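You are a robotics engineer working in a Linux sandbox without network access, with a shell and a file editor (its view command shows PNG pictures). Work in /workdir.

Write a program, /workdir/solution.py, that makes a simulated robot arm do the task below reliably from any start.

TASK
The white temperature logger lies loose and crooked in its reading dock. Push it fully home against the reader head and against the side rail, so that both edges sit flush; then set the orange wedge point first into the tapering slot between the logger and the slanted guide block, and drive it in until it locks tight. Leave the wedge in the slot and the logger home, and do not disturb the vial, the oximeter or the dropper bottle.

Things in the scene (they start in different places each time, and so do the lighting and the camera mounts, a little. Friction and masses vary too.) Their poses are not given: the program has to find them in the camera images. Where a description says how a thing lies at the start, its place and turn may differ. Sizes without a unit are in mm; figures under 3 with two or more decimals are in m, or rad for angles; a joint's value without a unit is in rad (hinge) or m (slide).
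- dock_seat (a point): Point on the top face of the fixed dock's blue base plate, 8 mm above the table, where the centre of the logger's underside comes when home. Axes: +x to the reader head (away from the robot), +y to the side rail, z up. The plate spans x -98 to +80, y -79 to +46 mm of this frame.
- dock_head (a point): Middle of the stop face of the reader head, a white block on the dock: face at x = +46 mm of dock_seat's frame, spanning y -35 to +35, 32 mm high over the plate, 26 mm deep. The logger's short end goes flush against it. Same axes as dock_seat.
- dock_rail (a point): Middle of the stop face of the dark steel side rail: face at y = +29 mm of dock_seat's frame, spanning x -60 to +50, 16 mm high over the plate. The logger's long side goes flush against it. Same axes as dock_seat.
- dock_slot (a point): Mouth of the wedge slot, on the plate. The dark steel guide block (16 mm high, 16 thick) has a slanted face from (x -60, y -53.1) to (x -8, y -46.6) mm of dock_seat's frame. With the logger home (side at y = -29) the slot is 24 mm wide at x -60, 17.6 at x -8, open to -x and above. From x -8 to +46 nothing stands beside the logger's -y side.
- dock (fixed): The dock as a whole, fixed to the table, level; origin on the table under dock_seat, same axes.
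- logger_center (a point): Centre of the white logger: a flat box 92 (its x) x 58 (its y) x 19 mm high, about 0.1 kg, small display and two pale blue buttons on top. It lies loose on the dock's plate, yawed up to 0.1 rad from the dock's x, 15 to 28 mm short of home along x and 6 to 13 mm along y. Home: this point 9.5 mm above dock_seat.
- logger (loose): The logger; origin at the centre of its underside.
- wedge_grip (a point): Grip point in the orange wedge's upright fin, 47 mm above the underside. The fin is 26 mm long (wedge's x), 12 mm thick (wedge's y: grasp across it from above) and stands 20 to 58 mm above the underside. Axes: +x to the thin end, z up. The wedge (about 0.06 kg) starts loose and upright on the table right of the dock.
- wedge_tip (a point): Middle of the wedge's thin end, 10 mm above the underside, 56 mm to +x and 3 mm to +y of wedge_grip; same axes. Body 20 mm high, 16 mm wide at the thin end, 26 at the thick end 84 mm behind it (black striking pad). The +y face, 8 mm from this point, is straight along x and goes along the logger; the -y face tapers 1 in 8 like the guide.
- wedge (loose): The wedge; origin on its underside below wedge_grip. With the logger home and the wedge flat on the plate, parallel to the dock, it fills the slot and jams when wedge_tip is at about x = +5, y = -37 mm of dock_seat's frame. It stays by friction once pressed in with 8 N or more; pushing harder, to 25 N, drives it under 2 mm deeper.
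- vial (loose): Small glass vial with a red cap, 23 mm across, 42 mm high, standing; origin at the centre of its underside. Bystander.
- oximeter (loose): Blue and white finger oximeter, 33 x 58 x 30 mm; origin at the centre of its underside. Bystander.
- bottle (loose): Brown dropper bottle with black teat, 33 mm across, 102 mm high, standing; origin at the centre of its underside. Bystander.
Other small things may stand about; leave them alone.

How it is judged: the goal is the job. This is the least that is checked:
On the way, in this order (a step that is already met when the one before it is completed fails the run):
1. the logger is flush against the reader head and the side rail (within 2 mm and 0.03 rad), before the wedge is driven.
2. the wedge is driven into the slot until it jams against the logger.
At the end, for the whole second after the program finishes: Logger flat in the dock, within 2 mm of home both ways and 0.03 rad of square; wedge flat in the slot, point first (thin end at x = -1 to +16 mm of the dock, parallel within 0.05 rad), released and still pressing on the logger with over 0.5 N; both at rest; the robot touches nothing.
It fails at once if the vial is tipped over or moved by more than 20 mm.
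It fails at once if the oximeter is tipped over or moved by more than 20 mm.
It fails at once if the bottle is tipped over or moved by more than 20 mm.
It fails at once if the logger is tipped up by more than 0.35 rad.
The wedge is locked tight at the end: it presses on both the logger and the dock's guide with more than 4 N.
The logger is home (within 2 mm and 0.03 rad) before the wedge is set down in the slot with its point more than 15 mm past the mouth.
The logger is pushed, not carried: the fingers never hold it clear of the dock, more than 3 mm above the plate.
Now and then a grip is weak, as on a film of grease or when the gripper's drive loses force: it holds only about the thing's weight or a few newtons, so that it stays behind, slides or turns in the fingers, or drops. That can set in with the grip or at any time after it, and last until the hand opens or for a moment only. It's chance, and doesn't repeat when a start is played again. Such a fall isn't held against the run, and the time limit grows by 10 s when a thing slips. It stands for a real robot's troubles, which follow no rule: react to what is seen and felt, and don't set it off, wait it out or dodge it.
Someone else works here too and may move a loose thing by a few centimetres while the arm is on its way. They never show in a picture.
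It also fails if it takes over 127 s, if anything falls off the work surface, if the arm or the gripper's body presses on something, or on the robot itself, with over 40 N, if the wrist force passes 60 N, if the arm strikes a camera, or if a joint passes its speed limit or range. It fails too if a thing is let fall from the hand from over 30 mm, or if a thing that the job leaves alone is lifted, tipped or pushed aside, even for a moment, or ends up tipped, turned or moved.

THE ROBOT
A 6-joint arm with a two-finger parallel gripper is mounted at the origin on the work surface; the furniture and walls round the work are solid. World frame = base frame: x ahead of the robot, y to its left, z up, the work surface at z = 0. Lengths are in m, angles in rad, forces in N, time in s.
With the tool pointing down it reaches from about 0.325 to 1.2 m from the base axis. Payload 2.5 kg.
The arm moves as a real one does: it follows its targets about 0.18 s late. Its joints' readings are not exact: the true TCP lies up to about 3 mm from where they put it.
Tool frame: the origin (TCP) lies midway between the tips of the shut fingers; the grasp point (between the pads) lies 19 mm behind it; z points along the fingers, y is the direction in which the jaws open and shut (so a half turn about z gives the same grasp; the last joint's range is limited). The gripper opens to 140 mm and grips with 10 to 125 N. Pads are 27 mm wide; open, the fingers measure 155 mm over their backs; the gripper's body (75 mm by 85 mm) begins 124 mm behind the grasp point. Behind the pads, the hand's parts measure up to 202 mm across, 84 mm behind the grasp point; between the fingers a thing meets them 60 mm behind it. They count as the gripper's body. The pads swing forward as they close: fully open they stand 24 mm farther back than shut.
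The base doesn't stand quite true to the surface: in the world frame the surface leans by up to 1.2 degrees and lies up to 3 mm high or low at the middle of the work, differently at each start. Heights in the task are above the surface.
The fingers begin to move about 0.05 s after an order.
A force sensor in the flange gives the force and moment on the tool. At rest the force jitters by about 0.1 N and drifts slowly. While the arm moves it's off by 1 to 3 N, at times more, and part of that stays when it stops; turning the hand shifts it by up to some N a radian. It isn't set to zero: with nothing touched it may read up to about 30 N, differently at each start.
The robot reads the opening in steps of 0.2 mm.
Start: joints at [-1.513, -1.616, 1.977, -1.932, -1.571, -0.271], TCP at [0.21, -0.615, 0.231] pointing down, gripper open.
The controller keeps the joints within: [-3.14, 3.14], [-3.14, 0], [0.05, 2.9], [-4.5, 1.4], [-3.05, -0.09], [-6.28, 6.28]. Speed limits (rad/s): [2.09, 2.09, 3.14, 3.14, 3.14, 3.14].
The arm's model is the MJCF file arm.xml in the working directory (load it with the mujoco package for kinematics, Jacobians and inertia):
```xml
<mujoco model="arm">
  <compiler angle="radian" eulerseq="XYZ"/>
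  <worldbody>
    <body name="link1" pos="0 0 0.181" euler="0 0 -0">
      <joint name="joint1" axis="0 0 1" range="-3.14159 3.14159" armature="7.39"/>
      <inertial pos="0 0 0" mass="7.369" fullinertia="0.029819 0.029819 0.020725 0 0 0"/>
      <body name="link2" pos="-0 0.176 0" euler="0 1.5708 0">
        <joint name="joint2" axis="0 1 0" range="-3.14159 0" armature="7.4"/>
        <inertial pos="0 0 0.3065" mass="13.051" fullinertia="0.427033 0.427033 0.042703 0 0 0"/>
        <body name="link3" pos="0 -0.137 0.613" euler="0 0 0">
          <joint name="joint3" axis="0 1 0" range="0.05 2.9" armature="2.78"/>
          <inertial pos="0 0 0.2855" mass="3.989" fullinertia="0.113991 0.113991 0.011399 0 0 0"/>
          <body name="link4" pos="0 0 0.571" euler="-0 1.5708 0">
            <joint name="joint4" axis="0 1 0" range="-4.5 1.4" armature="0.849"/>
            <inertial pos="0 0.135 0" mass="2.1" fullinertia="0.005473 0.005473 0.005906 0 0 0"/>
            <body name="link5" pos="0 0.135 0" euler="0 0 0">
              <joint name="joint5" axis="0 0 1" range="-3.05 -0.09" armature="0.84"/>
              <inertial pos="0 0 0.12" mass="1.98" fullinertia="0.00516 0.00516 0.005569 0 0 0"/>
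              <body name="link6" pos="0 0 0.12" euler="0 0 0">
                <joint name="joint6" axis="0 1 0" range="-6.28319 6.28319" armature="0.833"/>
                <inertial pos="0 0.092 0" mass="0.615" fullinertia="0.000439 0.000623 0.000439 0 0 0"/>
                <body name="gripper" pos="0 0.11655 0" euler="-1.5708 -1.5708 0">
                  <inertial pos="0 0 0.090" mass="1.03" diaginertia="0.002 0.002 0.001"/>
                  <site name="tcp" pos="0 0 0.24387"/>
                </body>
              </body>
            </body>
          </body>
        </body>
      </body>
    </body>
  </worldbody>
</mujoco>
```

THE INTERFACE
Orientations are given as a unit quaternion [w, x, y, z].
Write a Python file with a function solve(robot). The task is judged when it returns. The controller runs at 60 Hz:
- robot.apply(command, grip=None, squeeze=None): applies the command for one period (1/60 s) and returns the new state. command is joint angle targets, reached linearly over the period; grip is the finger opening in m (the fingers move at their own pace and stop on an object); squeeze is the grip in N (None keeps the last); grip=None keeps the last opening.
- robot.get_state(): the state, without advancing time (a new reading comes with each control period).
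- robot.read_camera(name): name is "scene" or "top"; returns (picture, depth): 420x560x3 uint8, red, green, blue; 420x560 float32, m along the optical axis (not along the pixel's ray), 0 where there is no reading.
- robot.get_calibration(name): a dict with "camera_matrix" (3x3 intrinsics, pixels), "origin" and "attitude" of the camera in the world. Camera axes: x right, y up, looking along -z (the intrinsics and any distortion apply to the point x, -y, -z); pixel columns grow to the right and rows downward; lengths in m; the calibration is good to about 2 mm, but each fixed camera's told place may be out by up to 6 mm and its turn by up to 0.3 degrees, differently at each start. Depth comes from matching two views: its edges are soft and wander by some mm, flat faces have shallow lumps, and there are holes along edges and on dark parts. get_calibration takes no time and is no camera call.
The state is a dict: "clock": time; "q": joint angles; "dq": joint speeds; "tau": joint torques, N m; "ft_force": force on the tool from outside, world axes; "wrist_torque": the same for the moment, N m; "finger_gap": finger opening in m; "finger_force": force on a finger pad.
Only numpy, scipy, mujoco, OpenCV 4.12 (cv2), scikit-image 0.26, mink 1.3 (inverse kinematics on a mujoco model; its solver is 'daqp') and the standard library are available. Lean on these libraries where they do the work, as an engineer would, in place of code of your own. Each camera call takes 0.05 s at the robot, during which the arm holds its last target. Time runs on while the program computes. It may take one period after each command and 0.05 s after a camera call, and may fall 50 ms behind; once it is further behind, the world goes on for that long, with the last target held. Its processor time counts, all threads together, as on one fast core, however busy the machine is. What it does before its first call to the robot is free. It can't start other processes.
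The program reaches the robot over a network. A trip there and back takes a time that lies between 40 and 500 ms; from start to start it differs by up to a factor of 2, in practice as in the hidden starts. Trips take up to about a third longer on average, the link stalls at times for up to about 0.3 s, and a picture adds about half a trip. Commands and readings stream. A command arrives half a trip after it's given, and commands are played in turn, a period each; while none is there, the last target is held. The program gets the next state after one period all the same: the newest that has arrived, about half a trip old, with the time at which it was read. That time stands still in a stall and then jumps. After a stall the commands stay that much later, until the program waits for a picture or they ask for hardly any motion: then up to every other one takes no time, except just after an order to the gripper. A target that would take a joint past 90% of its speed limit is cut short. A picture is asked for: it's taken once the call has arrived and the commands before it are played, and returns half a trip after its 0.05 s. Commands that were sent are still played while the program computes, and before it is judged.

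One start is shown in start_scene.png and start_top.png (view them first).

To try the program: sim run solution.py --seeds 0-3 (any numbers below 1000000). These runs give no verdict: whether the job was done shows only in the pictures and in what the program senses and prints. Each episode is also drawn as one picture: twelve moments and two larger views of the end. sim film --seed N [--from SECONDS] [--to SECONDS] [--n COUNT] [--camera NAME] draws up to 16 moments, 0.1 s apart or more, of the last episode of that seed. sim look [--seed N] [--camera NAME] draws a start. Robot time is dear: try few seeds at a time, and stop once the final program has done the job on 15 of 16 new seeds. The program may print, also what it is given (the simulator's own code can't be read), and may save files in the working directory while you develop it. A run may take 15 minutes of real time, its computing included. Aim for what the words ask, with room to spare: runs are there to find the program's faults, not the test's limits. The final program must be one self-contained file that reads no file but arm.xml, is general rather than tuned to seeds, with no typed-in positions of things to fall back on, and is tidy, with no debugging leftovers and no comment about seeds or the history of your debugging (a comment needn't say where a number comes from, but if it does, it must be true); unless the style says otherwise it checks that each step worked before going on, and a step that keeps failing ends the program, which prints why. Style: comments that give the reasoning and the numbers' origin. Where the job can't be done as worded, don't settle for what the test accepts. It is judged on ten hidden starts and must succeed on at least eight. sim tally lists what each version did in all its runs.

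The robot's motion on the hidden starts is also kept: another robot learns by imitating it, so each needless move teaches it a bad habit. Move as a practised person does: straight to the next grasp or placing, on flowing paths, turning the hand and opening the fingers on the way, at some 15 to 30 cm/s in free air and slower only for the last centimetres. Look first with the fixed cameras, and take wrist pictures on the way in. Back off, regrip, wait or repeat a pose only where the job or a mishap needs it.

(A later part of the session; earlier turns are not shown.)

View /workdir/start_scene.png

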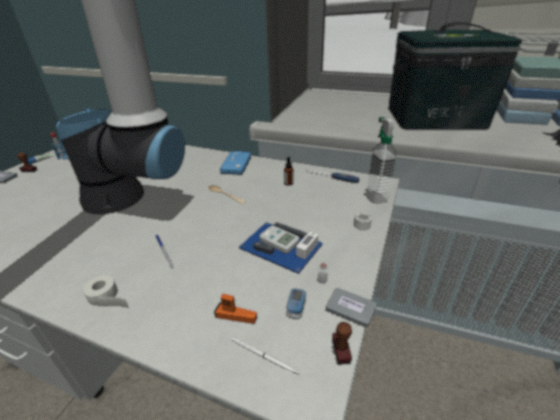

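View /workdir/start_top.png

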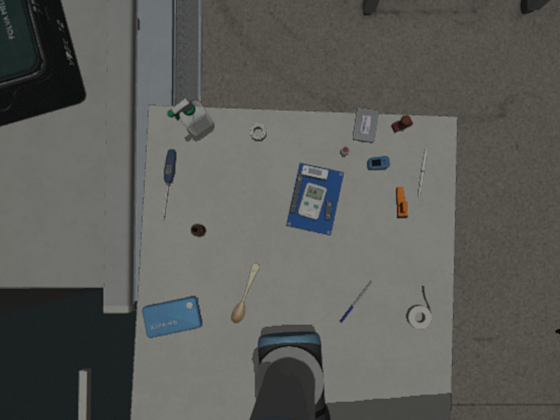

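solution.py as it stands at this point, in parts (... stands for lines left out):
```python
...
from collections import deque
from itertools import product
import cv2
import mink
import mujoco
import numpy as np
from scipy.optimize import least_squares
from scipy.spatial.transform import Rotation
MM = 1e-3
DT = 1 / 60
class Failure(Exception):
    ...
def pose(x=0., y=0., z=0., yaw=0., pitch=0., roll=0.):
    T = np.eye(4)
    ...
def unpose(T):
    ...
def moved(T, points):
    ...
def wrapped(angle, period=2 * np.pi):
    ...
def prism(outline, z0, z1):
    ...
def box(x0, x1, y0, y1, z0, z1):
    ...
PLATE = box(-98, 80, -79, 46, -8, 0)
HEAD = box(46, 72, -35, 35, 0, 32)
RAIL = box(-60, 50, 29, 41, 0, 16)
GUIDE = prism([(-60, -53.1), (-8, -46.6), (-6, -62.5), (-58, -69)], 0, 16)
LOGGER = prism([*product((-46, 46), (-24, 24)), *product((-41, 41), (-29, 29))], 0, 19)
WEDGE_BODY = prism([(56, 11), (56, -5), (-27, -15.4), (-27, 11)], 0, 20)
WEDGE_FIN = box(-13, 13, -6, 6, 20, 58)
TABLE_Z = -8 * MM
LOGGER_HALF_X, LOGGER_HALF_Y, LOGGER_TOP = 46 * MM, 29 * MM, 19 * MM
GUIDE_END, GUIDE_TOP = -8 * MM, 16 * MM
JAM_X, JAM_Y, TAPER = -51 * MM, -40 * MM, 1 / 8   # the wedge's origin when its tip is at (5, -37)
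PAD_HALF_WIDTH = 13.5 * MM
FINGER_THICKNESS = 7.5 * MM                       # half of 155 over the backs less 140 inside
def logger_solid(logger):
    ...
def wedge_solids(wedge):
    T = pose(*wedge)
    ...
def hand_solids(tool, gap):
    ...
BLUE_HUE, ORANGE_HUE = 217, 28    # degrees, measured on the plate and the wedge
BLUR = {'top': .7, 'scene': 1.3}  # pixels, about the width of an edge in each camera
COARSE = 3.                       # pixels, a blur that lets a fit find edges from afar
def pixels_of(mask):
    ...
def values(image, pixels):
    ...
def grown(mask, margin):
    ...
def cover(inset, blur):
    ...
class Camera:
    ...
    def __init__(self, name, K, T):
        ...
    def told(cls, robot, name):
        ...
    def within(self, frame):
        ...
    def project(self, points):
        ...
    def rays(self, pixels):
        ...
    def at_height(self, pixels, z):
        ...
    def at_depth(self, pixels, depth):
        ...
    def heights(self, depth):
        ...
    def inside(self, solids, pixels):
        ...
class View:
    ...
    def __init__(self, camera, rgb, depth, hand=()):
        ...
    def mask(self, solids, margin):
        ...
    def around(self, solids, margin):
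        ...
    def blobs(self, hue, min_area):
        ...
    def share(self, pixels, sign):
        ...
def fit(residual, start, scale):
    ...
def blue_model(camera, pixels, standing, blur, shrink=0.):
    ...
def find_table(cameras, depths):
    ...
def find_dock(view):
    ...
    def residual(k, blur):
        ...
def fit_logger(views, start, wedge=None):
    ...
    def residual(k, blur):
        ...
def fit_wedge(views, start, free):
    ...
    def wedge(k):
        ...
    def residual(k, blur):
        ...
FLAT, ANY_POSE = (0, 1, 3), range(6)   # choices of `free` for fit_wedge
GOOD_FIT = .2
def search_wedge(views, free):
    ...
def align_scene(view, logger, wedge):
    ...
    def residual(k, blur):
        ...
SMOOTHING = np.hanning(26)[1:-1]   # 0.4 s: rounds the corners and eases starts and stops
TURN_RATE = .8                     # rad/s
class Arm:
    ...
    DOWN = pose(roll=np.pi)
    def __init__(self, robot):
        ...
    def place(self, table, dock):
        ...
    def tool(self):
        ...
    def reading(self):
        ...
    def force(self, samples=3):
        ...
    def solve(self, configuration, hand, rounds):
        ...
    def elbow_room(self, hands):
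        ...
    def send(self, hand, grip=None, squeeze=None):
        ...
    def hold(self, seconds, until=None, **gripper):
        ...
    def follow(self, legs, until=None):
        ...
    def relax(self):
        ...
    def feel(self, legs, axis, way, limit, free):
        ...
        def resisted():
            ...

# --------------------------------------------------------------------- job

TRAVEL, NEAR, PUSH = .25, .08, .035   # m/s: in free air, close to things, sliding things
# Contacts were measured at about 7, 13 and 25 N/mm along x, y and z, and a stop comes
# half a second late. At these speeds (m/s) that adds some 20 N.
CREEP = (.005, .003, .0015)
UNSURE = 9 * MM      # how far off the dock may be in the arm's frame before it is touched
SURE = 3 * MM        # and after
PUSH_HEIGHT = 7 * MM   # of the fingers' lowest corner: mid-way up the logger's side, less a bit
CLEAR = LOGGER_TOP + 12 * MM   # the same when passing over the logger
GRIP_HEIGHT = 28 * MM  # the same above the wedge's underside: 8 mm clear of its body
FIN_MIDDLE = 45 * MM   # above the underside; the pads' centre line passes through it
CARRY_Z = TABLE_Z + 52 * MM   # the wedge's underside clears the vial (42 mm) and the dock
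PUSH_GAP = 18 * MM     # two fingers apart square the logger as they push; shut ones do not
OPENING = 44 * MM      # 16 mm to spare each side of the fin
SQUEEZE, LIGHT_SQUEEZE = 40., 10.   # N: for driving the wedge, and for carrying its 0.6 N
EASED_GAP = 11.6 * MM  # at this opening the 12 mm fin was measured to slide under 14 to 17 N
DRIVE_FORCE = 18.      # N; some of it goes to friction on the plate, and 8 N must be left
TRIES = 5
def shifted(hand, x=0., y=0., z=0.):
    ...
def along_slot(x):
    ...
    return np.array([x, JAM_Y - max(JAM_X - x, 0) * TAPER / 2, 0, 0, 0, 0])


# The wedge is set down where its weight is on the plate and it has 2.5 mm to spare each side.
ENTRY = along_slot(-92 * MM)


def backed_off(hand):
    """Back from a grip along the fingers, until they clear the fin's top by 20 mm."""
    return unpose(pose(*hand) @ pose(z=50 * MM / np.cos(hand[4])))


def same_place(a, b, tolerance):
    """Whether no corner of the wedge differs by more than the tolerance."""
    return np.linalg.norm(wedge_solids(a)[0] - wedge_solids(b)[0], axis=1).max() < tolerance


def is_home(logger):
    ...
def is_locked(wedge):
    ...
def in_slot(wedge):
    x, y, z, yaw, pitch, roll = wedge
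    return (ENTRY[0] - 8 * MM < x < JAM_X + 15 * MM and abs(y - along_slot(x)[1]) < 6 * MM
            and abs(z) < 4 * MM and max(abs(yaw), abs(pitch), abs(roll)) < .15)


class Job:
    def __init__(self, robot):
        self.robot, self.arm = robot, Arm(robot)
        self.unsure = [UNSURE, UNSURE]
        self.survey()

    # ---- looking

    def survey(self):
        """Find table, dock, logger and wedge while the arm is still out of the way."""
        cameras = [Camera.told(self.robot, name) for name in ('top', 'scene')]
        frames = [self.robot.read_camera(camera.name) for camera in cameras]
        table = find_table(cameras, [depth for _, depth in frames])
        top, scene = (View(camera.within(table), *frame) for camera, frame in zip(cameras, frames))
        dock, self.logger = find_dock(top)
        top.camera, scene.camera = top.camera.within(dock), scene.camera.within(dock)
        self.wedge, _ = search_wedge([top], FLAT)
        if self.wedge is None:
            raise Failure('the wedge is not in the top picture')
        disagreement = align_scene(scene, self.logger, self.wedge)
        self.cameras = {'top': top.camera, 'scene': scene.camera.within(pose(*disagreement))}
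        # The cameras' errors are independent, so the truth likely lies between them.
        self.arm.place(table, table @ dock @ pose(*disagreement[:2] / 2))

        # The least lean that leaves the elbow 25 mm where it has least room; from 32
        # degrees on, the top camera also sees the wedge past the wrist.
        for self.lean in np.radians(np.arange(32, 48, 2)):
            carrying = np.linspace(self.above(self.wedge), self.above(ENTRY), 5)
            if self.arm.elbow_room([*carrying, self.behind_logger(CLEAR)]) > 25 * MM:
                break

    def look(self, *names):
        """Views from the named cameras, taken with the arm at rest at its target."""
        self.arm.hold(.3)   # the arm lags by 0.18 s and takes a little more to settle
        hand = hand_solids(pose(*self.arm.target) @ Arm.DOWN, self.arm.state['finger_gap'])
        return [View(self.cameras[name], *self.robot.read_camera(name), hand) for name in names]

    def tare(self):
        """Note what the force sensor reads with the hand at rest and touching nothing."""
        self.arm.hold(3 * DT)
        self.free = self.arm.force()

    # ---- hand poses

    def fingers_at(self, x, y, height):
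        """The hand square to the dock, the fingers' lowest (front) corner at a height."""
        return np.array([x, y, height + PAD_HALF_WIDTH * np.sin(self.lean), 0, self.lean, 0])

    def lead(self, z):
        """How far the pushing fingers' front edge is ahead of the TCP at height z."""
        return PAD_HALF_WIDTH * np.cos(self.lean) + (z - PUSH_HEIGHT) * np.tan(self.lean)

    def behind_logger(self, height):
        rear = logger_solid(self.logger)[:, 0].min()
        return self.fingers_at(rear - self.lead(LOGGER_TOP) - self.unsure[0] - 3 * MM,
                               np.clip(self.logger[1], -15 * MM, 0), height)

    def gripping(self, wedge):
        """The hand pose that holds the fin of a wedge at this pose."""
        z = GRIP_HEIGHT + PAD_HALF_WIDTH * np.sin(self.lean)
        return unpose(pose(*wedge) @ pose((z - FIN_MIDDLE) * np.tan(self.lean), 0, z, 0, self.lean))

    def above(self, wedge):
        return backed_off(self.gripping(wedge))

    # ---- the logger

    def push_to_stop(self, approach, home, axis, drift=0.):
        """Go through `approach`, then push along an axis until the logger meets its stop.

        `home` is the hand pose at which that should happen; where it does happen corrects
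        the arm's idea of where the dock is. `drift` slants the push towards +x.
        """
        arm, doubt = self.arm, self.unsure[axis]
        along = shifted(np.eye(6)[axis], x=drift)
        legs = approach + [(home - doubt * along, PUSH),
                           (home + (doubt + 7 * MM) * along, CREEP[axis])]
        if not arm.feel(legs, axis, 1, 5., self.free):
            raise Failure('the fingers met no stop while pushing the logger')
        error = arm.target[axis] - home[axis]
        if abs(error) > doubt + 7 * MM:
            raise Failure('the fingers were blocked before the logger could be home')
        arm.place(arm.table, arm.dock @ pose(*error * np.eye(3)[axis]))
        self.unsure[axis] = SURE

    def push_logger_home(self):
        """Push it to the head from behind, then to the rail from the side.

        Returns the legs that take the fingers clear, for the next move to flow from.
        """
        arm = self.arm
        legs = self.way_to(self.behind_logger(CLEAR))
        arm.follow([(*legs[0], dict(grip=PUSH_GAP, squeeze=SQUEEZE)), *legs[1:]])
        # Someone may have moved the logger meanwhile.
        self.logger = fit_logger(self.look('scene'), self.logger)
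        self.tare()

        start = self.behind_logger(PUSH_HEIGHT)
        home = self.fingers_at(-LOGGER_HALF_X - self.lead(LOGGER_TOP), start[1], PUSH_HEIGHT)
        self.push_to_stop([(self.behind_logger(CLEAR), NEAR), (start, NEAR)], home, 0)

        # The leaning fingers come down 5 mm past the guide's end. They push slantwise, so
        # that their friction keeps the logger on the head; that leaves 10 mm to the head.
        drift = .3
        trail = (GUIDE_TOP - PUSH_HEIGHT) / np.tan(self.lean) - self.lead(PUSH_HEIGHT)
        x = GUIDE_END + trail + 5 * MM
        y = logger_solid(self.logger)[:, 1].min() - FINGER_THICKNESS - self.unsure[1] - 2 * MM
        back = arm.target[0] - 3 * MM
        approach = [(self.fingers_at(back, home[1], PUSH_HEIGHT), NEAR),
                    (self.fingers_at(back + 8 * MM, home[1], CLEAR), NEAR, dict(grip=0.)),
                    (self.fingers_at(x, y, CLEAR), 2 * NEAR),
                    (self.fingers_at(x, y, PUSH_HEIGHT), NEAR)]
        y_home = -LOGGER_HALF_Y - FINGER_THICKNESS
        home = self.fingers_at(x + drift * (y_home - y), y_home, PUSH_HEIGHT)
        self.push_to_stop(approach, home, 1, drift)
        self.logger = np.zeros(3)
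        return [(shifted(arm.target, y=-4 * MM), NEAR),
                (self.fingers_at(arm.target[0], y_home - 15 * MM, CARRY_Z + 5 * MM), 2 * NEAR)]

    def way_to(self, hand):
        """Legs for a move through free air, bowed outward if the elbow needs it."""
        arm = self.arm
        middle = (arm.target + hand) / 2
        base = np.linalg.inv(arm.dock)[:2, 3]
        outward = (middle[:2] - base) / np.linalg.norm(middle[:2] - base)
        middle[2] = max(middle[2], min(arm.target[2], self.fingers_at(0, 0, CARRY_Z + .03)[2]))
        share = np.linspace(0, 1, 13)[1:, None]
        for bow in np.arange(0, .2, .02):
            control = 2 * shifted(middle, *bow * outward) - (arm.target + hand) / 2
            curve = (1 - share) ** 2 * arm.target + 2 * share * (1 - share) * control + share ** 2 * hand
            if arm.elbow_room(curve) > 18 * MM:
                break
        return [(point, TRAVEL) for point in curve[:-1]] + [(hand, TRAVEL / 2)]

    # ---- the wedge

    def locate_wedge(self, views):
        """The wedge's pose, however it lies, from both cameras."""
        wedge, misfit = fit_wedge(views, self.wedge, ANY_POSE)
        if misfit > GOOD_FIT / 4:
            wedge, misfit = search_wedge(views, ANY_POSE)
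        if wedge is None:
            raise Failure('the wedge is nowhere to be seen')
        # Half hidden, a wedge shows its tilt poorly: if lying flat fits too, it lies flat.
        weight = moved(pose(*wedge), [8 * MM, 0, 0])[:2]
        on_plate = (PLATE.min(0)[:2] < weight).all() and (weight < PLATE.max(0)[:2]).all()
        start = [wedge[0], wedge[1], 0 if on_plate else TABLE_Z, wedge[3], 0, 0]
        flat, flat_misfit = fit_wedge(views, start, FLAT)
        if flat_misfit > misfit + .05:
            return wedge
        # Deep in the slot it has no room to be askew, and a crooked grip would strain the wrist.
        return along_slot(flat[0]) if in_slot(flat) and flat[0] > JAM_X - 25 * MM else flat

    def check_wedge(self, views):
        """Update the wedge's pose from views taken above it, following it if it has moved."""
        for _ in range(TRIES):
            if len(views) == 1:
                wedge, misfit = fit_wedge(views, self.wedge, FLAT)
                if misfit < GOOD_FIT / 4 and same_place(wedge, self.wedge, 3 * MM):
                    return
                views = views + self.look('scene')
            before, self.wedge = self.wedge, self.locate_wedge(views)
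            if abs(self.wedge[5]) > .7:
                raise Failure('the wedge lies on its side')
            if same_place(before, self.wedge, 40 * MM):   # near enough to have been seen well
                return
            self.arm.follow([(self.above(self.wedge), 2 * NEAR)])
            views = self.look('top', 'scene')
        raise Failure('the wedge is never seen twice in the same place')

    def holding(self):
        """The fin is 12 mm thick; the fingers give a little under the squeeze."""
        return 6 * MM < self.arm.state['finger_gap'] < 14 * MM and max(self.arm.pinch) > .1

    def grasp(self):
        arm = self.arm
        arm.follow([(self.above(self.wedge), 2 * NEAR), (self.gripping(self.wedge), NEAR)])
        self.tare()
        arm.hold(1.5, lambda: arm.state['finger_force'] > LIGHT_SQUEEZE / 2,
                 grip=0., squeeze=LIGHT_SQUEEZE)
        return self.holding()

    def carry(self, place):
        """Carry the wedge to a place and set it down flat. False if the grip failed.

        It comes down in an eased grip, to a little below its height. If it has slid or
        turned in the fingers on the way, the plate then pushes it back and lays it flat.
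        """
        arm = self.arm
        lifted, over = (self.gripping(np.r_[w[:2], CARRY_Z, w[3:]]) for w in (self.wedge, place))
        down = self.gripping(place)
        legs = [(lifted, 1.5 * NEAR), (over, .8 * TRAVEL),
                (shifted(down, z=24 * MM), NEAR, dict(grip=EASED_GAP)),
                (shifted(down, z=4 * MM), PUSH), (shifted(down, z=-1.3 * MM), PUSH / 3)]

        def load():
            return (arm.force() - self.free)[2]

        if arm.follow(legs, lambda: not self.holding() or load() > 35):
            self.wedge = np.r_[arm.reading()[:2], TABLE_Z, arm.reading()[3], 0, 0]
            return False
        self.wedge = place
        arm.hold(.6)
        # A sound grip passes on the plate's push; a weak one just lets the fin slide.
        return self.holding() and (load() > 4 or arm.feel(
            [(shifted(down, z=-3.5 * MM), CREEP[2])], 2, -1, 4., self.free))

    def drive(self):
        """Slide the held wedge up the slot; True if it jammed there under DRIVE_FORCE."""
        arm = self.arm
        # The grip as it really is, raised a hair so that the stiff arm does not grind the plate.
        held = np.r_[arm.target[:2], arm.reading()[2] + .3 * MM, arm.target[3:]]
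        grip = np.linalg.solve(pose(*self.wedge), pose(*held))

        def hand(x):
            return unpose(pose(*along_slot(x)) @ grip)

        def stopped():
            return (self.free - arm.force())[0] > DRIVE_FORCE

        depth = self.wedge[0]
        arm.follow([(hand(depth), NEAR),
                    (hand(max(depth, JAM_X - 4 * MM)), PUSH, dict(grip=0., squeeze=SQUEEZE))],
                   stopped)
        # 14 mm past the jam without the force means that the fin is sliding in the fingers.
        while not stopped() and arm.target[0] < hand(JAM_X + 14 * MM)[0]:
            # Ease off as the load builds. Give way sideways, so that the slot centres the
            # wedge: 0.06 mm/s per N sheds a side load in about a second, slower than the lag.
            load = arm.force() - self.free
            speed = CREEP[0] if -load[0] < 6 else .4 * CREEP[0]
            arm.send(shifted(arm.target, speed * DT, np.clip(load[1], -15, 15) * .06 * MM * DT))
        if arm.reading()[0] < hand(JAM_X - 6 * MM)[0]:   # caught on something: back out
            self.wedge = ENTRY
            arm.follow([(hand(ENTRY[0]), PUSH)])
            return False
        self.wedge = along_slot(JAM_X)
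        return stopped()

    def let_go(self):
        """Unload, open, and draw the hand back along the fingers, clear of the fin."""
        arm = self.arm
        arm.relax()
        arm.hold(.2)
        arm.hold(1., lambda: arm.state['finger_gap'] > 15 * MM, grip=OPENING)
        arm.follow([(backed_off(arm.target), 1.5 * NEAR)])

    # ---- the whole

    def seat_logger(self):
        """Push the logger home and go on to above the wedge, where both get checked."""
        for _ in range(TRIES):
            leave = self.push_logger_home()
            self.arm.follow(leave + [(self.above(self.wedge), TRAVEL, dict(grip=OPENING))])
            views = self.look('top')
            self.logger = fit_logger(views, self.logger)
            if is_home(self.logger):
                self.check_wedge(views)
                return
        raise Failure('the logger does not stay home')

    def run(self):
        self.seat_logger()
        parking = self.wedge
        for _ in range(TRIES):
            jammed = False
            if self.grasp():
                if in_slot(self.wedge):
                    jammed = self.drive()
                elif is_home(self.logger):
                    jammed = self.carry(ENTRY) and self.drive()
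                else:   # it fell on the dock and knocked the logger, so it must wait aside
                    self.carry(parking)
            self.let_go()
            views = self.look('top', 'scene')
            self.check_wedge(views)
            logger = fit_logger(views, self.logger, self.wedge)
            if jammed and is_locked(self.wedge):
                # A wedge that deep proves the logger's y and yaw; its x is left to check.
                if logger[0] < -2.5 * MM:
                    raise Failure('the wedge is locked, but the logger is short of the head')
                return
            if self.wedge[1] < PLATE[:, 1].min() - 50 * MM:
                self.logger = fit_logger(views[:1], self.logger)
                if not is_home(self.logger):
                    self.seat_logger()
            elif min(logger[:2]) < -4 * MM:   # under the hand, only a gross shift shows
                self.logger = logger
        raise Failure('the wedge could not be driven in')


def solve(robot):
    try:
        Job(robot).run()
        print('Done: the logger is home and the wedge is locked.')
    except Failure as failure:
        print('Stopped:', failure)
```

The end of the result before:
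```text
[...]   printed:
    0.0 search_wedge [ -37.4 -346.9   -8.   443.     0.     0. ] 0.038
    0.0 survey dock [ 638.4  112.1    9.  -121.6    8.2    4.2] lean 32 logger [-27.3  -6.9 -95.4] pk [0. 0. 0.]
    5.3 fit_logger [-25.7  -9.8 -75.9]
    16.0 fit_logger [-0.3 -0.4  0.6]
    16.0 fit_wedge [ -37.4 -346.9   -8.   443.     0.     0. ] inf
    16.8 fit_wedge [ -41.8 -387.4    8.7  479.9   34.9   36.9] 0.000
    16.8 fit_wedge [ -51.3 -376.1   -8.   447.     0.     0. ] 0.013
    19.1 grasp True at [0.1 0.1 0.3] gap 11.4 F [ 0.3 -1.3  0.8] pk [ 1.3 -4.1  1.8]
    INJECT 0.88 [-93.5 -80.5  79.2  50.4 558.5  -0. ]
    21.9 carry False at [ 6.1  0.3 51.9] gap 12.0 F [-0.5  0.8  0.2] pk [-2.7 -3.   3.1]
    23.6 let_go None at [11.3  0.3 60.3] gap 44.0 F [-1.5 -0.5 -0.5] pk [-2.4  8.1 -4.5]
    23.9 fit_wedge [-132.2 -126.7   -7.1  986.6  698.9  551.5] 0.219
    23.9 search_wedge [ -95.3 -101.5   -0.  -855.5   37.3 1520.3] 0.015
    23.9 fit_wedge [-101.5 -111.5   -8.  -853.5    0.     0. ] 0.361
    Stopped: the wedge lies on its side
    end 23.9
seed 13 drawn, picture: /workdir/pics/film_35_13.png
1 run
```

```bash
cd /workdir; cat > t12.py <<'E'
from solution import *
import pickle,glob
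np.set_printoptions(precision=3,suppress=True)
P=[]
for f in glob.glob('data/r*')[:4]:
    d=pickle.load(open(f,'rb'))
    for n,fr,_,_ in d['shots'][:2]:
        c=Camera(n,d['cal'][n]['camera_matrix'],np.linalg.inv(d['table'])@d['dock']@d['cams'][n]);p=c.at_depth(pixels_of(fr[1]),fr[1])
        P.append(p[(p[:,0]>.68)&(p[:,0]<.9)&(p[:,1]>.1)&(p[:,1]<.36)&(p[:,2]>.06)])
P=np.vstack(P)
for z in np.arange(.06,.32,.04):
    p=P[(P[:,2]>z)&(P[:,2]<z+.04)]
    if len(p):print(z.round(2),np.percentile(p[:,:2],[1,99],axis=0).T.ravel())
for D in[(.66,.15,.27),(.63,.14,.25),(.6,.15,.27)]:
  for h in[(-.065,-.01,.014),(-.055,-.01,.038),(.005,-.036,.014),(-.02,-.04,.085)]:
    T=pose(D[0],D[1],.008,D[2])@pose(*h,0,.56);q=moved(np.linalg.inv(T),P);k=(q[:,2]>.05)&(q[:,2]<.42)
    print(D,h,np.percentile(np.hypot(q[k,0],q[k,1]),.3).round(3))
E
python t12.py
```

View /workdir/pics/film_35_13.png

```text
0.06 [0.768 0.836 0.214 0.295]
0.1 [0.767 0.835 0.214 0.29 ]
0.14 [0.769 0.831 0.215 0.305]
0.18 [0.78  0.815 0.233 0.305]
0.22 [0.777 0.809 0.237 0.31 ]
(0.66, 0.15, 0.27) (-0.065, -0.01, 0.014) 0.095
(0.66, 0.15, 0.27) (-0.055, -0.01, 0.038) 0.098
(0.66, 0.15, 0.27) (0.005, -0.036, 0.014) 0.082
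(0.66, 0.15, 0.27) (-0.02, -0.04, 0.085) 0.116
(0.63, 0.14, 0.25) (-0.065, -0.01, 0.014) 0.119
(0.63, 0.14, 0.25) (-0.055, -0.01, 0.038) 0.122
(0.63, 0.14, 0.25) (0.005, -0.036, 0.014) 0.1
(0.63, 0.14, 0.25) (-0.02, -0.04, 0.085) 0.138
(0.6, 0.15, 0.27) (-0.065, -0.01, 0.014) 0.129
(0.6, 0.15, 0.27) (-0.055, -0.01, 0.038) 0.133
(0.6, 0.15, 0.27) (0.005, -0.036, 0.014) 0.094
(0.6, 0.15, 0.27) (-0.02, -0.04, 0.085) 0.143
```

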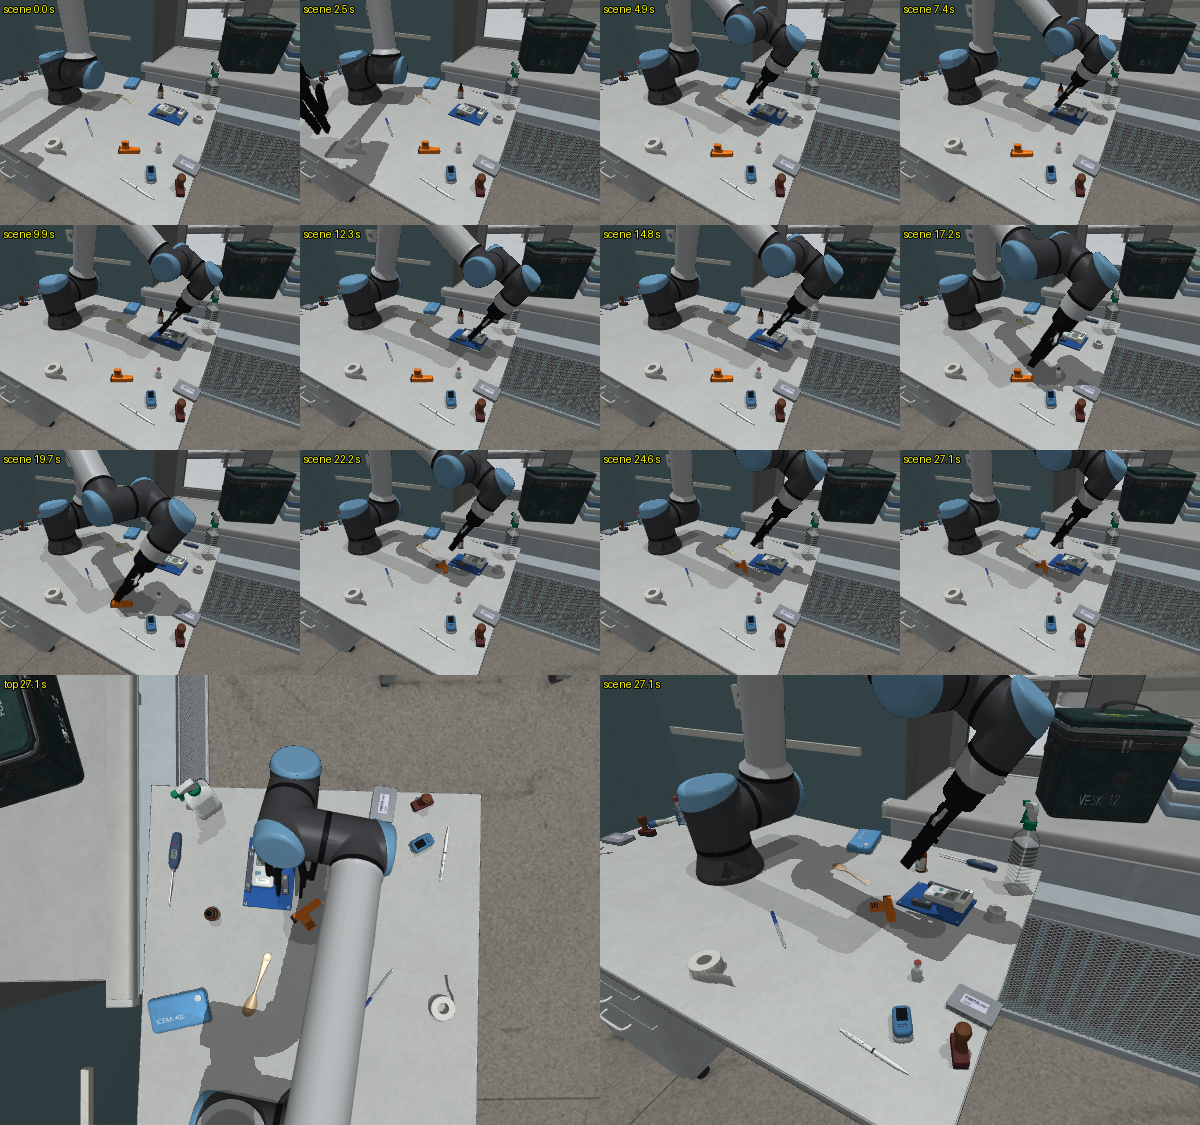

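```bash
cd /workdir; cat > e9.py <<'E'
exec(open('ed.py').read())
between("    def let_go(","    # ---- the whole",'''    def let_go(self):
        """Unload, open, and draw the hand back to above the wedge."""
        arm = self.arm
        if np.linalg.norm(arm.force() - self.free) > 10:
            arm.relax()
            arm.hold(.2)
        arm.hold(1., lambda: arm.state['finger_gap'] > 15 * MM, grip=OPENING)
        arm.follow([(self.above(self.wedge), 1.5 * NEAR)])

''')
rep("self.wedge = np.r_[arm.reading()[:2], TABLE_Z, arm.reading()[3], 0, 0]","""x, y, _, yaw, _, _ = arm.reading()
            self.wedge = np.array([x, y, 0, yaw, 0, 0])   # a first guess: it fell straight down""")
between("def backed_off","def same_place","")
rep("        return backed_off(self.gripping(wedge))\n",'''        """Back from the grip along the fingers, until they clear the fin's top by 20 mm."""
        return unpose(pose(*self.gripping(wedge)) @ pose(z=50 * MM / np.cos(self.lean)))
''')
rep('''        if misfit > GOOD_FIT / 4:
            wedge, misfit = search_wedge(views, ANY_POSE)
''','''        if misfit > GOOD_FIT / 2:
            wedge, misfit = search_wedge(views, ANY_POSE)
''')
rep("        middle[2] = max(middle[2], min(arm.target[2], self.fingers_at(0, 0, CARRY_Z + .03)[2]))\n","        middle[2] += 20 * MM   # so that the hand arrives from above, well over the wedge's fin\n")
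rep("self.unsure = [UNSURE, UNSURE]","self.unsure = list(UNSURE)")
between("UNSURE = 9","PUSH_HEIGHT =","""# How far off the dock may be in the arm's frame, along x and y: before and after touching it.
# The scene camera looks mostly along y, and so does least to help there.
UNSURE, SURE = (7 * MM, 9 * MM), 3 * MM
""")
rep("""            jammed = False
""","""            jammed = False
""")
rep("""                    raise Failure('the wedge is locked, but the logger is short of the head')
                return
""","""                    raise Failure('the wedge is locked, but the logger is short of the head')
                return
            print('The wedge is not locked yet; gripping it afresh.')
""")
rep("""        Job(robot).run()
        print('Done: the logger is home and the wedge is locked.')
""","""        job = Job(robot)
        job.run()
        tip = (job.wedge[0] + WEDGE_BODY[:, 0].max()) / MM
        print(f'Done: the logger is home and the wedge is locked, its tip at x = {tip:.1f} mm.')
""")
rep("""        raise Failure('the logger does not stay home')""","""        raise Failure('the logger does not stay home')""")
rep("""                self.check_wedge(views)
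                return
""","""                self.check_wedge(views)
                return
            print('The logger is not home yet; pushing it again.')
""")
open('solution.py','w').write(s)
E
python e9.py; sed -n '/^# -* arm/,$p' solution.py; awk 'length>100' solution.py; python -m pyflakes solution.py 2>&1 | head
```

```text
# --------------------------------------------------------------------- arm

SMOOTHING = np.hanning(26)[1:-1]   # 0.4 s: rounds the corners and eases starts and stops
TURN_RATE = .8                     # rad/s


class Arm:
    """Moves the TCP in the dock's frame. A hand pose is (x, y, z, yaw, lean, roll)."""

    DOWN = pose(roll=np.pi)

    def __init__(self, robot):
        model = mujoco.MjModel.from_xml_path('arm.xml')
        self.ik, self.scratch = mink.Configuration(model), mink.Configuration(model)
        self.task = mink.FrameTask('tcp', 'site', position_cost=1., orientation_cost=1.)
        self.robot, self.state = robot, robot.get_state()
        self.ik.update(self.state['q'])
        self.forces = [self.state['ft_force']]
        self.pinch = deque([0.], maxlen=6)
        self.table = self.dock = np.eye(4)
        self.target = self.reading()

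    def place(self, table, dock):
        """Set the world poses of table and dock, as the arm's joint readings have them."""
        self.target = unpose(np.linalg.solve(dock, self.dock @ pose(*self.target)))
        self.table, self.dock = table, dock

    def tool(self):
        self.scratch.update(self.state['q'])
        tcp = self.scratch.get_transform_frame_to_world('tcp', 'site')
        return np.linalg.solve(self.dock, tcp.as_matrix())

    def reading(self):
        return unpose(self.tool() @ self.DOWN)

    def force(self, samples=3):
        return np.mean(self.forces[-samples:], 0) @ self.dock[:3, :3]

    def solve(self, configuration, hand, rounds):
        self.task.set_target(mink.SE3.from_matrix(self.dock @ pose(*hand) @ self.DOWN))
        for _ in range(rounds):
            step = mink.solve_ik(configuration, [self.task], 1., 'daqp', 1e-6, limits=[])
            configuration.integrate_inplace(step, 1.)
        return configuration.q

    def elbow_room(self, hands):
        """The least room that these hand poses leave between the elbow and the dispenser.

        The dispenser juts from the left wall at elbow height, where neither camera sees
        it. Leaning the upper arm back slowly at four base angles, the elbow touched it
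        whenever its axis came within 79 mm, along the arm's heading, of the point below.
        """
        dispenser = moved(self.table, [.031, .239, .79])
        self.scratch.update(self.ik.q)
        room = np.inf
        for i, hand in enumerate(hands):
            heading = self.solve(self.scratch, hand, 3 if i else 6)[0]
            ahead = self.scratch.data.body('link3').xpos - dispenser
            room = min(room, ahead[0] * np.cos(heading) + ahead[1] * np.sin(heading) - .079)
        return room

    def send(self, hand, grip=None, squeeze=None):
        self.target = np.array(hand)
        self.state = self.robot.apply(self.solve(self.ik, hand, 2), grip, squeeze)
        self.forces.append(self.state['ft_force'])
        self.pinch.append(self.state['finger_force'])

    def hold(self, seconds, until=None, **gripper):
        for _ in range(round(seconds / DT)):
            self.send(self.target, **gripper)
            gripper = {}
            if until and until():
                return True
        return False

    def follow(self, legs, until=None):
        """Flow through legs of (hand pose, speed[, gripper order]). True if until() cut it short."""
        path, orders = [self.target], {}
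        for hand, speed, *order in legs:
            if order:   # given once the smoothed path is wholly past the leg before
                orders[len(path) + len(SMOOTHING) if len(path) > 1 else 0] = order[0]
            step = hand - path[-1]
            seconds = max(np.linalg.norm(step[:3]) / speed, abs(step[3:]).max() / TURN_RATE)
            path.extend(np.linspace(path[-1], hand, int(seconds / DT) + 2)[1:])
        padded = np.pad(path, ((len(SMOOTHING) - 1,) * 2, (0, 0)), 'edge')
        path = np.array([np.convolve(c, SMOOTHING / SMOOTHING.sum(), 'valid') for c in padded.T]).T
        if self.elbow_room([*path[::30], path[-1]]) < 5 * MM:
            raise Failure('the elbow would strike the dispenser on the wall')
        for i, hand in enumerate(path):
            self.send(hand, **orders.get(i, {}))
            if until and until():
                return True
        return False

    def relax(self):
        """Take the load off a contact: aim for where the hand has actually got to."""
        self.send(np.r_[self.reading()[:3], self.target[3:]])

    def feel(self, legs, axis, way, limit, free):
        """Follow the legs until something resists along an axis; True if it did.

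        `free` is the force read when nothing is touched. Forces come in about half a
        second late, so the last leg is followed by a wait for what it may have met.
        """
        def resisted():
            return way * (free - self.force())[axis] > limit

        touched = self.follow(legs, resisted) or self.hold(.6, resisted)
        if touched:
            self.relax()
        return touched


# --------------------------------------------------------------------- job

TRAVEL, NEAR, PUSH = .25, .08, .035   # m/s: in free air, close to things, sliding things
# Contacts were measured at about 7, 13 and 25 N/mm along x, y and z, and a stop comes
# half a second late. At these speeds (m/s) that adds some 20 N.
CREEP = (.005, .003, .0015)
# How far off the dock may be in the arm's frame, along x and y: before and after touching it.
# The scene camera looks mostly along y, and so does least to help there.
UNSURE, SURE = (7 * MM, 9 * MM), 3 * MM
PUSH_HEIGHT = 7 * MM   # of the fingers' lowest corner: mid-way up the logger's side, less a bit
CLEAR = LOGGER_TOP + 12 * MM   # the same when passing over the logger
GRIP_HEIGHT = 28 * MM  # the same above the wedge's underside: 8 mm clear of its body
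FIN_MIDDLE = 45 * MM   # above the underside; the pads' centre line passes through it
CARRY_Z = TABLE_Z + 52 * MM   # the wedge's underside clears the vial (42 mm) and the dock
PUSH_GAP = 18 * MM     # two fingers apart square the logger as they push; shut ones do not
OPENING = 44 * MM      # 16 mm to spare each side of the fin
SQUEEZE, LIGHT_SQUEEZE = 40., 10.   # N: for driving the wedge, and for carrying its 0.6 N
EASED_GAP = 11.6 * MM  # at this opening the 12 mm fin was measured to slide under 14 to 17 N
DRIVE_FORCE = 18.      # N; some of it goes to friction on the plate, and 8 N must be left
TRIES = 5


def shifted(hand, x=0., y=0., z=0.):
    return hand + [x, y, z, 0, 0, 0]


def along_slot(x):
    """The wedge's pose at this depth, square and with equal room on both sides."""
    return np.array([x, JAM_Y - max(JAM_X - x, 0) * TAPER / 2, 0, 0, 0, 0])


# The wedge is set down where its weight is on the plate and it has 2.5 mm to spare each side.
ENTRY = along_slot(-92 * MM)


def same_place(a, b, tolerance):
    """Whether no corner of the wedge differs by more than the tolerance."""
    return np.linalg.norm(wedge_solids(a)[0] - wedge_solids(b)[0], axis=1).max() < tolerance


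def is_home(logger):
    """Only falling short counts. White bleeds into blue: a logger at home reads 0.5 mm short."""
    return min(logger[:2]) > -1.8 * MM and abs(logger[2]) < .025


def is_locked(wedge):
    """The task wants the tip at x = -1 to +16 mm, that is 6 mm short of the jam to 11 past."""
    return in_slot(wedge) and -5 * MM < wedge[0] - JAM_X < 11 * MM


def in_slot(wedge):
    x, y, z, yaw, pitch, roll = wedge
    return (ENTRY[0] - 8 * MM < x < JAM_X + 15 * MM and abs(y - along_slot(x)[1]) < 6 * MM
            and abs(z) < 4 * MM and max(abs(yaw), abs(pitch), abs(roll)) < .15)


class Job:
    def __init__(self, robot):
        self.robot, self.arm = robot, Arm(robot)
        self.unsure = list(UNSURE)
        self.survey()

    # ---- looking

    def survey(self):
        """Find table, dock, logger and wedge while the arm is still out of the way."""
        cameras = [Camera.told(self.robot, name) for name in ('top', 'scene')]
        frames = [self.robot.read_camera(camera.name) for camera in cameras]
        table = find_table(cameras, [depth for _, depth in frames])
        top, scene = (View(camera.within(table), *frame) for camera, frame in zip(cameras, frames))
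        dock, self.logger = find_dock(top)
        top.camera, scene.camera = top.camera.within(dock), scene.camera.within(dock)
        self.wedge, _ = search_wedge([top], FLAT)
        if self.wedge is None:
            raise Failure('the wedge is not in the top picture')
        disagreement = align_scene(scene, self.logger, self.wedge)
        self.cameras = {'top': top.camera, 'scene': scene.camera.within(pose(*disagreement))}
        # The cameras' errors are independent, so the truth likely lies between them.
        self.arm.place(table, table @ dock @ pose(*disagreement[:2] / 2))

        # The least lean that leaves the elbow 25 mm where it has least room; from 32
        # degrees on, the top camera also sees the wedge past the wrist.
        for self.lean in np.radians(np.arange(32, 48, 2)):
            carrying = np.linspace(self.above(self.wedge), self.above(ENTRY), 5)
            if self.arm.elbow_room([*carrying, self.behind_logger(CLEAR)]) > 25 * MM:
                break

    def look(self, *names):
        """Views from the named cameras, taken with the arm at rest at its target."""
        self.arm.hold(.3)   # the arm lags by 0.18 s and takes a little more to settle
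        hand = hand_solids(pose(*self.arm.target) @ Arm.DOWN, self.arm.state['finger_gap'])
        return [View(self.cameras[name], *self.robot.read_camera(name), hand) for name in names]

    def tare(self):
        """Note what the force sensor reads with the hand at rest and touching nothing."""
        self.arm.hold(3 * DT)
        self.free = self.arm.force()

    # ---- hand poses

    def fingers_at(self, x, y, height):
        """The hand square to the dock, the fingers' lowest (front) corner at a height."""
        return np.array([x, y, height + PAD_HALF_WIDTH * np.sin(self.lean), 0, self.lean, 0])

    def lead(self, z):
        """How far the pushing fingers' front edge is ahead of the TCP at height z."""
        return PAD_HALF_WIDTH * np.cos(self.lean) + (z - PUSH_HEIGHT) * np.tan(self.lean)

    def behind_logger(self, height):
        rear = logger_solid(self.logger)[:, 0].min()
        return self.fingers_at(rear - self.lead(LOGGER_TOP) - self.unsure[0] - 3 * MM,
                               np.clip(self.logger[1], -15 * MM, 0), height)

    def gripping(self, wedge):
        """The hand pose that holds the fin of a wedge at this pose."""
        z = GRIP_HEIGHT + PAD_HALF_WIDTH * np.sin(self.lean)
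        return unpose(pose(*wedge) @ pose((z - FIN_MIDDLE) * np.tan(self.lean), 0, z, 0, self.lean))

    def above(self, wedge):
        """Back from the grip along the fingers, until they clear the fin's top by 20 mm."""
        return unpose(pose(*self.gripping(wedge)) @ pose(z=50 * MM / np.cos(self.lean)))

    # ---- the logger

    def push_to_stop(self, approach, home, axis, drift=0.):
        """Go through `approach`, then push along an axis until the logger meets its stop.

        `home` is the hand pose at which that should happen; where it does happen corrects
        the arm's idea of where the dock is. `drift` slants the push towards +x.
        """
        arm, doubt = self.arm, self.unsure[axis]
        along = shifted(np.eye(6)[axis], x=drift)
        legs = approach + [(home - doubt * along, PUSH),
                           (home + (doubt + 7 * MM) * along, CREEP[axis])]
        if not arm.feel(legs, axis, 1, 5., self.free):
            raise Failure('the fingers met no stop while pushing the logger')
        error = arm.target[axis] - home[axis]
        if abs(error) > doubt + 7 * MM:
            raise Failure('the fingers were blocked before the logger could be home')
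        arm.place(arm.table, arm.dock @ pose(*error * np.eye(3)[axis]))
        self.unsure[axis] = SURE

    def push_logger_home(self):
        """Push it to the head from behind, then to the rail from the side.

        Returns the legs that take the fingers clear, for the next move to flow from.
        """
        arm = self.arm
        legs = self.way_to(self.behind_logger(CLEAR))
        arm.follow([(*legs[0], dict(grip=PUSH_GAP, squeeze=SQUEEZE)), *legs[1:]])
        # Someone may have moved the logger meanwhile.
        self.logger = fit_logger(self.look('scene'), self.logger)
        self.tare()

        start = self.behind_logger(PUSH_HEIGHT)
        home = self.fingers_at(-LOGGER_HALF_X - self.lead(LOGGER_TOP), start[1], PUSH_HEIGHT)
        self.push_to_stop([(self.behind_logger(CLEAR), NEAR), (start, NEAR)], home, 0)

        # The leaning fingers come down 5 mm past the guide's end. They push slantwise, so
        # that their friction keeps the logger on the head; that leaves 10 mm to the head.
        drift = .3
        trail = (GUIDE_TOP - PUSH_HEIGHT) / np.tan(self.lean) - self.lead(PUSH_HEIGHT)
        x = GUIDE_END + trail + 5 * MM
        y = logger_solid(self.logger)[:, 1].min() - FINGER_THICKNESS - self.unsure[1] - 2 * MM
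        back = arm.target[0] - 3 * MM
        approach = [(self.fingers_at(back, home[1], PUSH_HEIGHT), NEAR),
                    (self.fingers_at(back + 8 * MM, home[1], CLEAR), NEAR, dict(grip=0.)),
                    (self.fingers_at(x, y, CLEAR), 2 * NEAR),
                    (self.fingers_at(x, y, PUSH_HEIGHT), NEAR)]
        y_home = -LOGGER_HALF_Y - FINGER_THICKNESS
        home = self.fingers_at(x + drift * (y_home - y), y_home, PUSH_HEIGHT)
        self.push_to_stop(approach, home, 1, drift)
        self.logger = np.zeros(3)
        return [(shifted(arm.target, y=-4 * MM), NEAR),
                (self.fingers_at(arm.target[0], y_home - 15 * MM, CARRY_Z + 5 * MM), 2 * NEAR)]

    def way_to(self, hand):
        """Legs for a move through free air, bowed outward if the elbow needs it."""
        arm = self.arm
        middle = (arm.target + hand) / 2
        base = np.linalg.inv(arm.dock)[:2, 3]
        outward = (middle[:2] - base) / np.linalg.norm(middle[:2] - base)
        middle[2] += 20 * MM   # so that the hand arrives from above, well over the wedge's fin
        share = np.linspace(0, 1, 13)[1:, None]
        for bow in np.arange(0, .2, .02):
            control = 2 * shifted(middle, *bow * outward) - (arm.target + hand) / 2
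            curve = (1 - share) ** 2 * arm.target + 2 * share * (1 - share) * control + share ** 2 * hand
            if arm.elbow_room(curve) > 18 * MM:
                break
        return [(point, TRAVEL) for point in curve[:-1]] + [(hand, TRAVEL / 2)]

    # ---- the wedge

    def locate_wedge(self, views):
        """The wedge's pose, however it lies, from both cameras."""
        wedge, misfit = fit_wedge(views, self.wedge, ANY_POSE)
        if misfit > GOOD_FIT / 2:
            wedge, misfit = search_wedge(views, ANY_POSE)
        if wedge is None:
            raise Failure('the wedge is nowhere to be seen')
        # Half hidden, a wedge shows its tilt poorly: if lying flat fits too, it lies flat.
        weight = moved(pose(*wedge), [8 * MM, 0, 0])[:2]
        on_plate = (PLATE.min(0)[:2] < weight).all() and (weight < PLATE.max(0)[:2]).all()
        start = [wedge[0], wedge[1], 0 if on_plate else TABLE_Z, wedge[3], 0, 0]
        flat, flat_misfit = fit_wedge(views, start, FLAT)
        if flat_misfit > misfit + .05:
            return wedge
        # Deep in the slot it has no room to be askew, and a crooked grip would strain the wrist.
        return along_slot(flat[0]) if in_slot(flat) and flat[0] > JAM_X - 25 * MM else flat

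    def check_wedge(self, views):
        """Update the wedge's pose from views taken above it, following it if it has moved."""
        for _ in range(TRIES):
            if len(views) == 1:
                wedge, misfit = fit_wedge(views, self.wedge, FLAT)
                if misfit < GOOD_FIT / 4 and same_place(wedge, self.wedge, 3 * MM):
                    return
                views = views + self.look('scene')
            before, self.wedge = self.wedge, self.locate_wedge(views)
            if abs(self.wedge[5]) > .7:
                raise Failure('the wedge lies on its side')
            if same_place(before, self.wedge, 40 * MM):   # near enough to have been seen well
                return
            self.arm.follow([(self.above(self.wedge), 2 * NEAR)])
            views = self.look('top', 'scene')
        raise Failure('the wedge is never seen twice in the same place')

    def holding(self):
        """The fin is 12 mm thick; the fingers give a little under the squeeze."""
        return 6 * MM < self.arm.state['finger_gap'] < 14 * MM and max(self.arm.pinch) > .1

    def grasp(self):
        arm = self.arm
        arm.follow([(self.above(self.wedge), 2 * NEAR), (self.gripping(self.wedge), NEAR)])
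        self.tare()
        arm.hold(1.5, lambda: arm.state['finger_force'] > LIGHT_SQUEEZE / 2,
                 grip=0., squeeze=LIGHT_SQUEEZE)
        return self.holding()

    def carry(self, place):
        """Carry the wedge to a place and set it down flat. False if the grip failed.

        It comes down in an eased grip, to a little below its height. If it has slid or
        turned in the fingers on the way, the plate then pushes it back and lays it flat.
        """
        arm = self.arm
        lifted, over = (self.gripping(np.r_[w[:2], CARRY_Z, w[3:]]) for w in (self.wedge, place))
        down = self.gripping(place)
        legs = [(lifted, 1.5 * NEAR), (over, .8 * TRAVEL),
                (shifted(down, z=24 * MM), NEAR, dict(grip=EASED_GAP)),
                (shifted(down, z=4 * MM), PUSH), (shifted(down, z=-1.3 * MM), PUSH / 3)]

        def load():
            return (arm.force() - self.free)[2]

        if arm.follow(legs, lambda: not self.holding() or load() > 35):
            x, y, _, yaw, _, _ = arm.reading()
            self.wedge = np.array([x, y, 0, yaw, 0, 0])   # a first guess: it fell straight down
            return False
        self.wedge = place
        arm.hold(.6)
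        # A sound grip passes on the plate's push; a weak one just lets the fin slide.
        return self.holding() and (load() > 4 or arm.feel(
            [(shifted(down, z=-3.5 * MM), CREEP[2])], 2, -1, 4., self.free))

    def drive(self):
        """Slide the held wedge up the slot; True if it jammed there under DRIVE_FORCE."""
        arm = self.arm
        # The grip as it really is, raised a hair so that the stiff arm does not grind the plate.
        held = np.r_[arm.target[:2], arm.reading()[2] + .3 * MM, arm.target[3:]]
        grip = np.linalg.solve(pose(*self.wedge), pose(*held))

        def hand(x):
            return unpose(pose(*along_slot(x)) @ grip)

        def stopped():
            return (self.free - arm.force())[0] > DRIVE_FORCE

        depth = self.wedge[0]
        arm.follow([(hand(depth), NEAR),
                    (hand(max(depth, JAM_X - 4 * MM)), PUSH, dict(grip=0., squeeze=SQUEEZE))],
                   stopped)
        # 14 mm past the jam without the force means that the fin is sliding in the fingers.
        while not stopped() and arm.target[0] < hand(JAM_X + 14 * MM)[0]:
            # Ease off as the load builds. Give way sideways, so that the slot centres the
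            # wedge: 0.06 mm/s per N sheds a side load in about a second, slower than the lag.
            load = arm.force() - self.free
            speed = CREEP[0] if -load[0] < 6 else .4 * CREEP[0]
            arm.send(shifted(arm.target, speed * DT, np.clip(load[1], -15, 15) * .06 * MM * DT))
        if arm.reading()[0] < hand(JAM_X - 6 * MM)[0]:   # caught on something: back out
            self.wedge = ENTRY
            arm.follow([(hand(ENTRY[0]), PUSH)])
            return False
        self.wedge = along_slot(JAM_X)
        return stopped()

    def let_go(self):
        """Unload, open, and draw the hand back to above the wedge."""
        arm = self.arm
        if np.linalg.norm(arm.force() - self.free) > 10:
            arm.relax()
            arm.hold(.2)
        arm.hold(1., lambda: arm.state['finger_gap'] > 15 * MM, grip=OPENING)
        arm.follow([(self.above(self.wedge), 1.5 * NEAR)])

    # ---- the whole

    def seat_logger(self):
        """Push the logger home and go on to above the wedge, where both get checked."""
        for _ in range(TRIES):
            leave = self.push_logger_home()
            self.arm.follow(leave + [(self.above(self.wedge), TRAVEL, dict(grip=OPENING))])
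            views = self.look('top')
            self.logger = fit_logger(views, self.logger)
            if is_home(self.logger):
                self.check_wedge(views)
                return
            print('The logger is not home yet; pushing it again.')
        raise Failure('the logger does not stay home')

    def run(self):
        self.seat_logger()
        parking = self.wedge
        for _ in range(TRIES):
            jammed = False
            if self.grasp():
                if in_slot(self.wedge):
                    jammed = self.drive()
                elif is_home(self.logger):
                    jammed = self.carry(ENTRY) and self.drive()
                else:   # it fell on the dock and knocked the logger, so it must wait aside
                    self.carry(parking)
            self.let_go()
            views = self.look('top', 'scene')
            self.check_wedge(views)
            logger = fit_logger(views, self.logger, self.wedge)
            if jammed and is_locked(self.wedge):
                # A wedge that deep proves the logger's y and yaw; its x is left to check.
                if logger[0] < -2.5 * MM:
                    raise Failure('the wedge is locked, but the logger is short of the head')
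                return
            print('The wedge is not locked yet; gripping it afresh.')
            if self.wedge[1] < PLATE[:, 1].min() - 50 * MM:
                self.logger = fit_logger(views[:1], self.logger)
                if not is_home(self.logger):
                    self.seat_logger()
            elif min(logger[:2]) < -4 * MM:   # under the hand, only a gross shift shows
                self.logger = logger
        raise Failure('the wedge could not be driven in')


def solve(robot):
    try:
        job = Job(robot)
        job.run()
        tip = (job.wedge[0] + WEDGE_BODY[:, 0].max()) / MM
        print(f'Done: the logger is home and the wedge is locked, its tip at x = {tip:.1f} mm.')
    except Failure as failure:
        print('Stopped:', failure)
        """Flow through legs of (hand pose, speed[, gripper order]). True if until() cut it short."""
            curve = (1 - share) ** 2 * arm.target + 2 * share * (1 - share) * control + share ** 2 * hand
```

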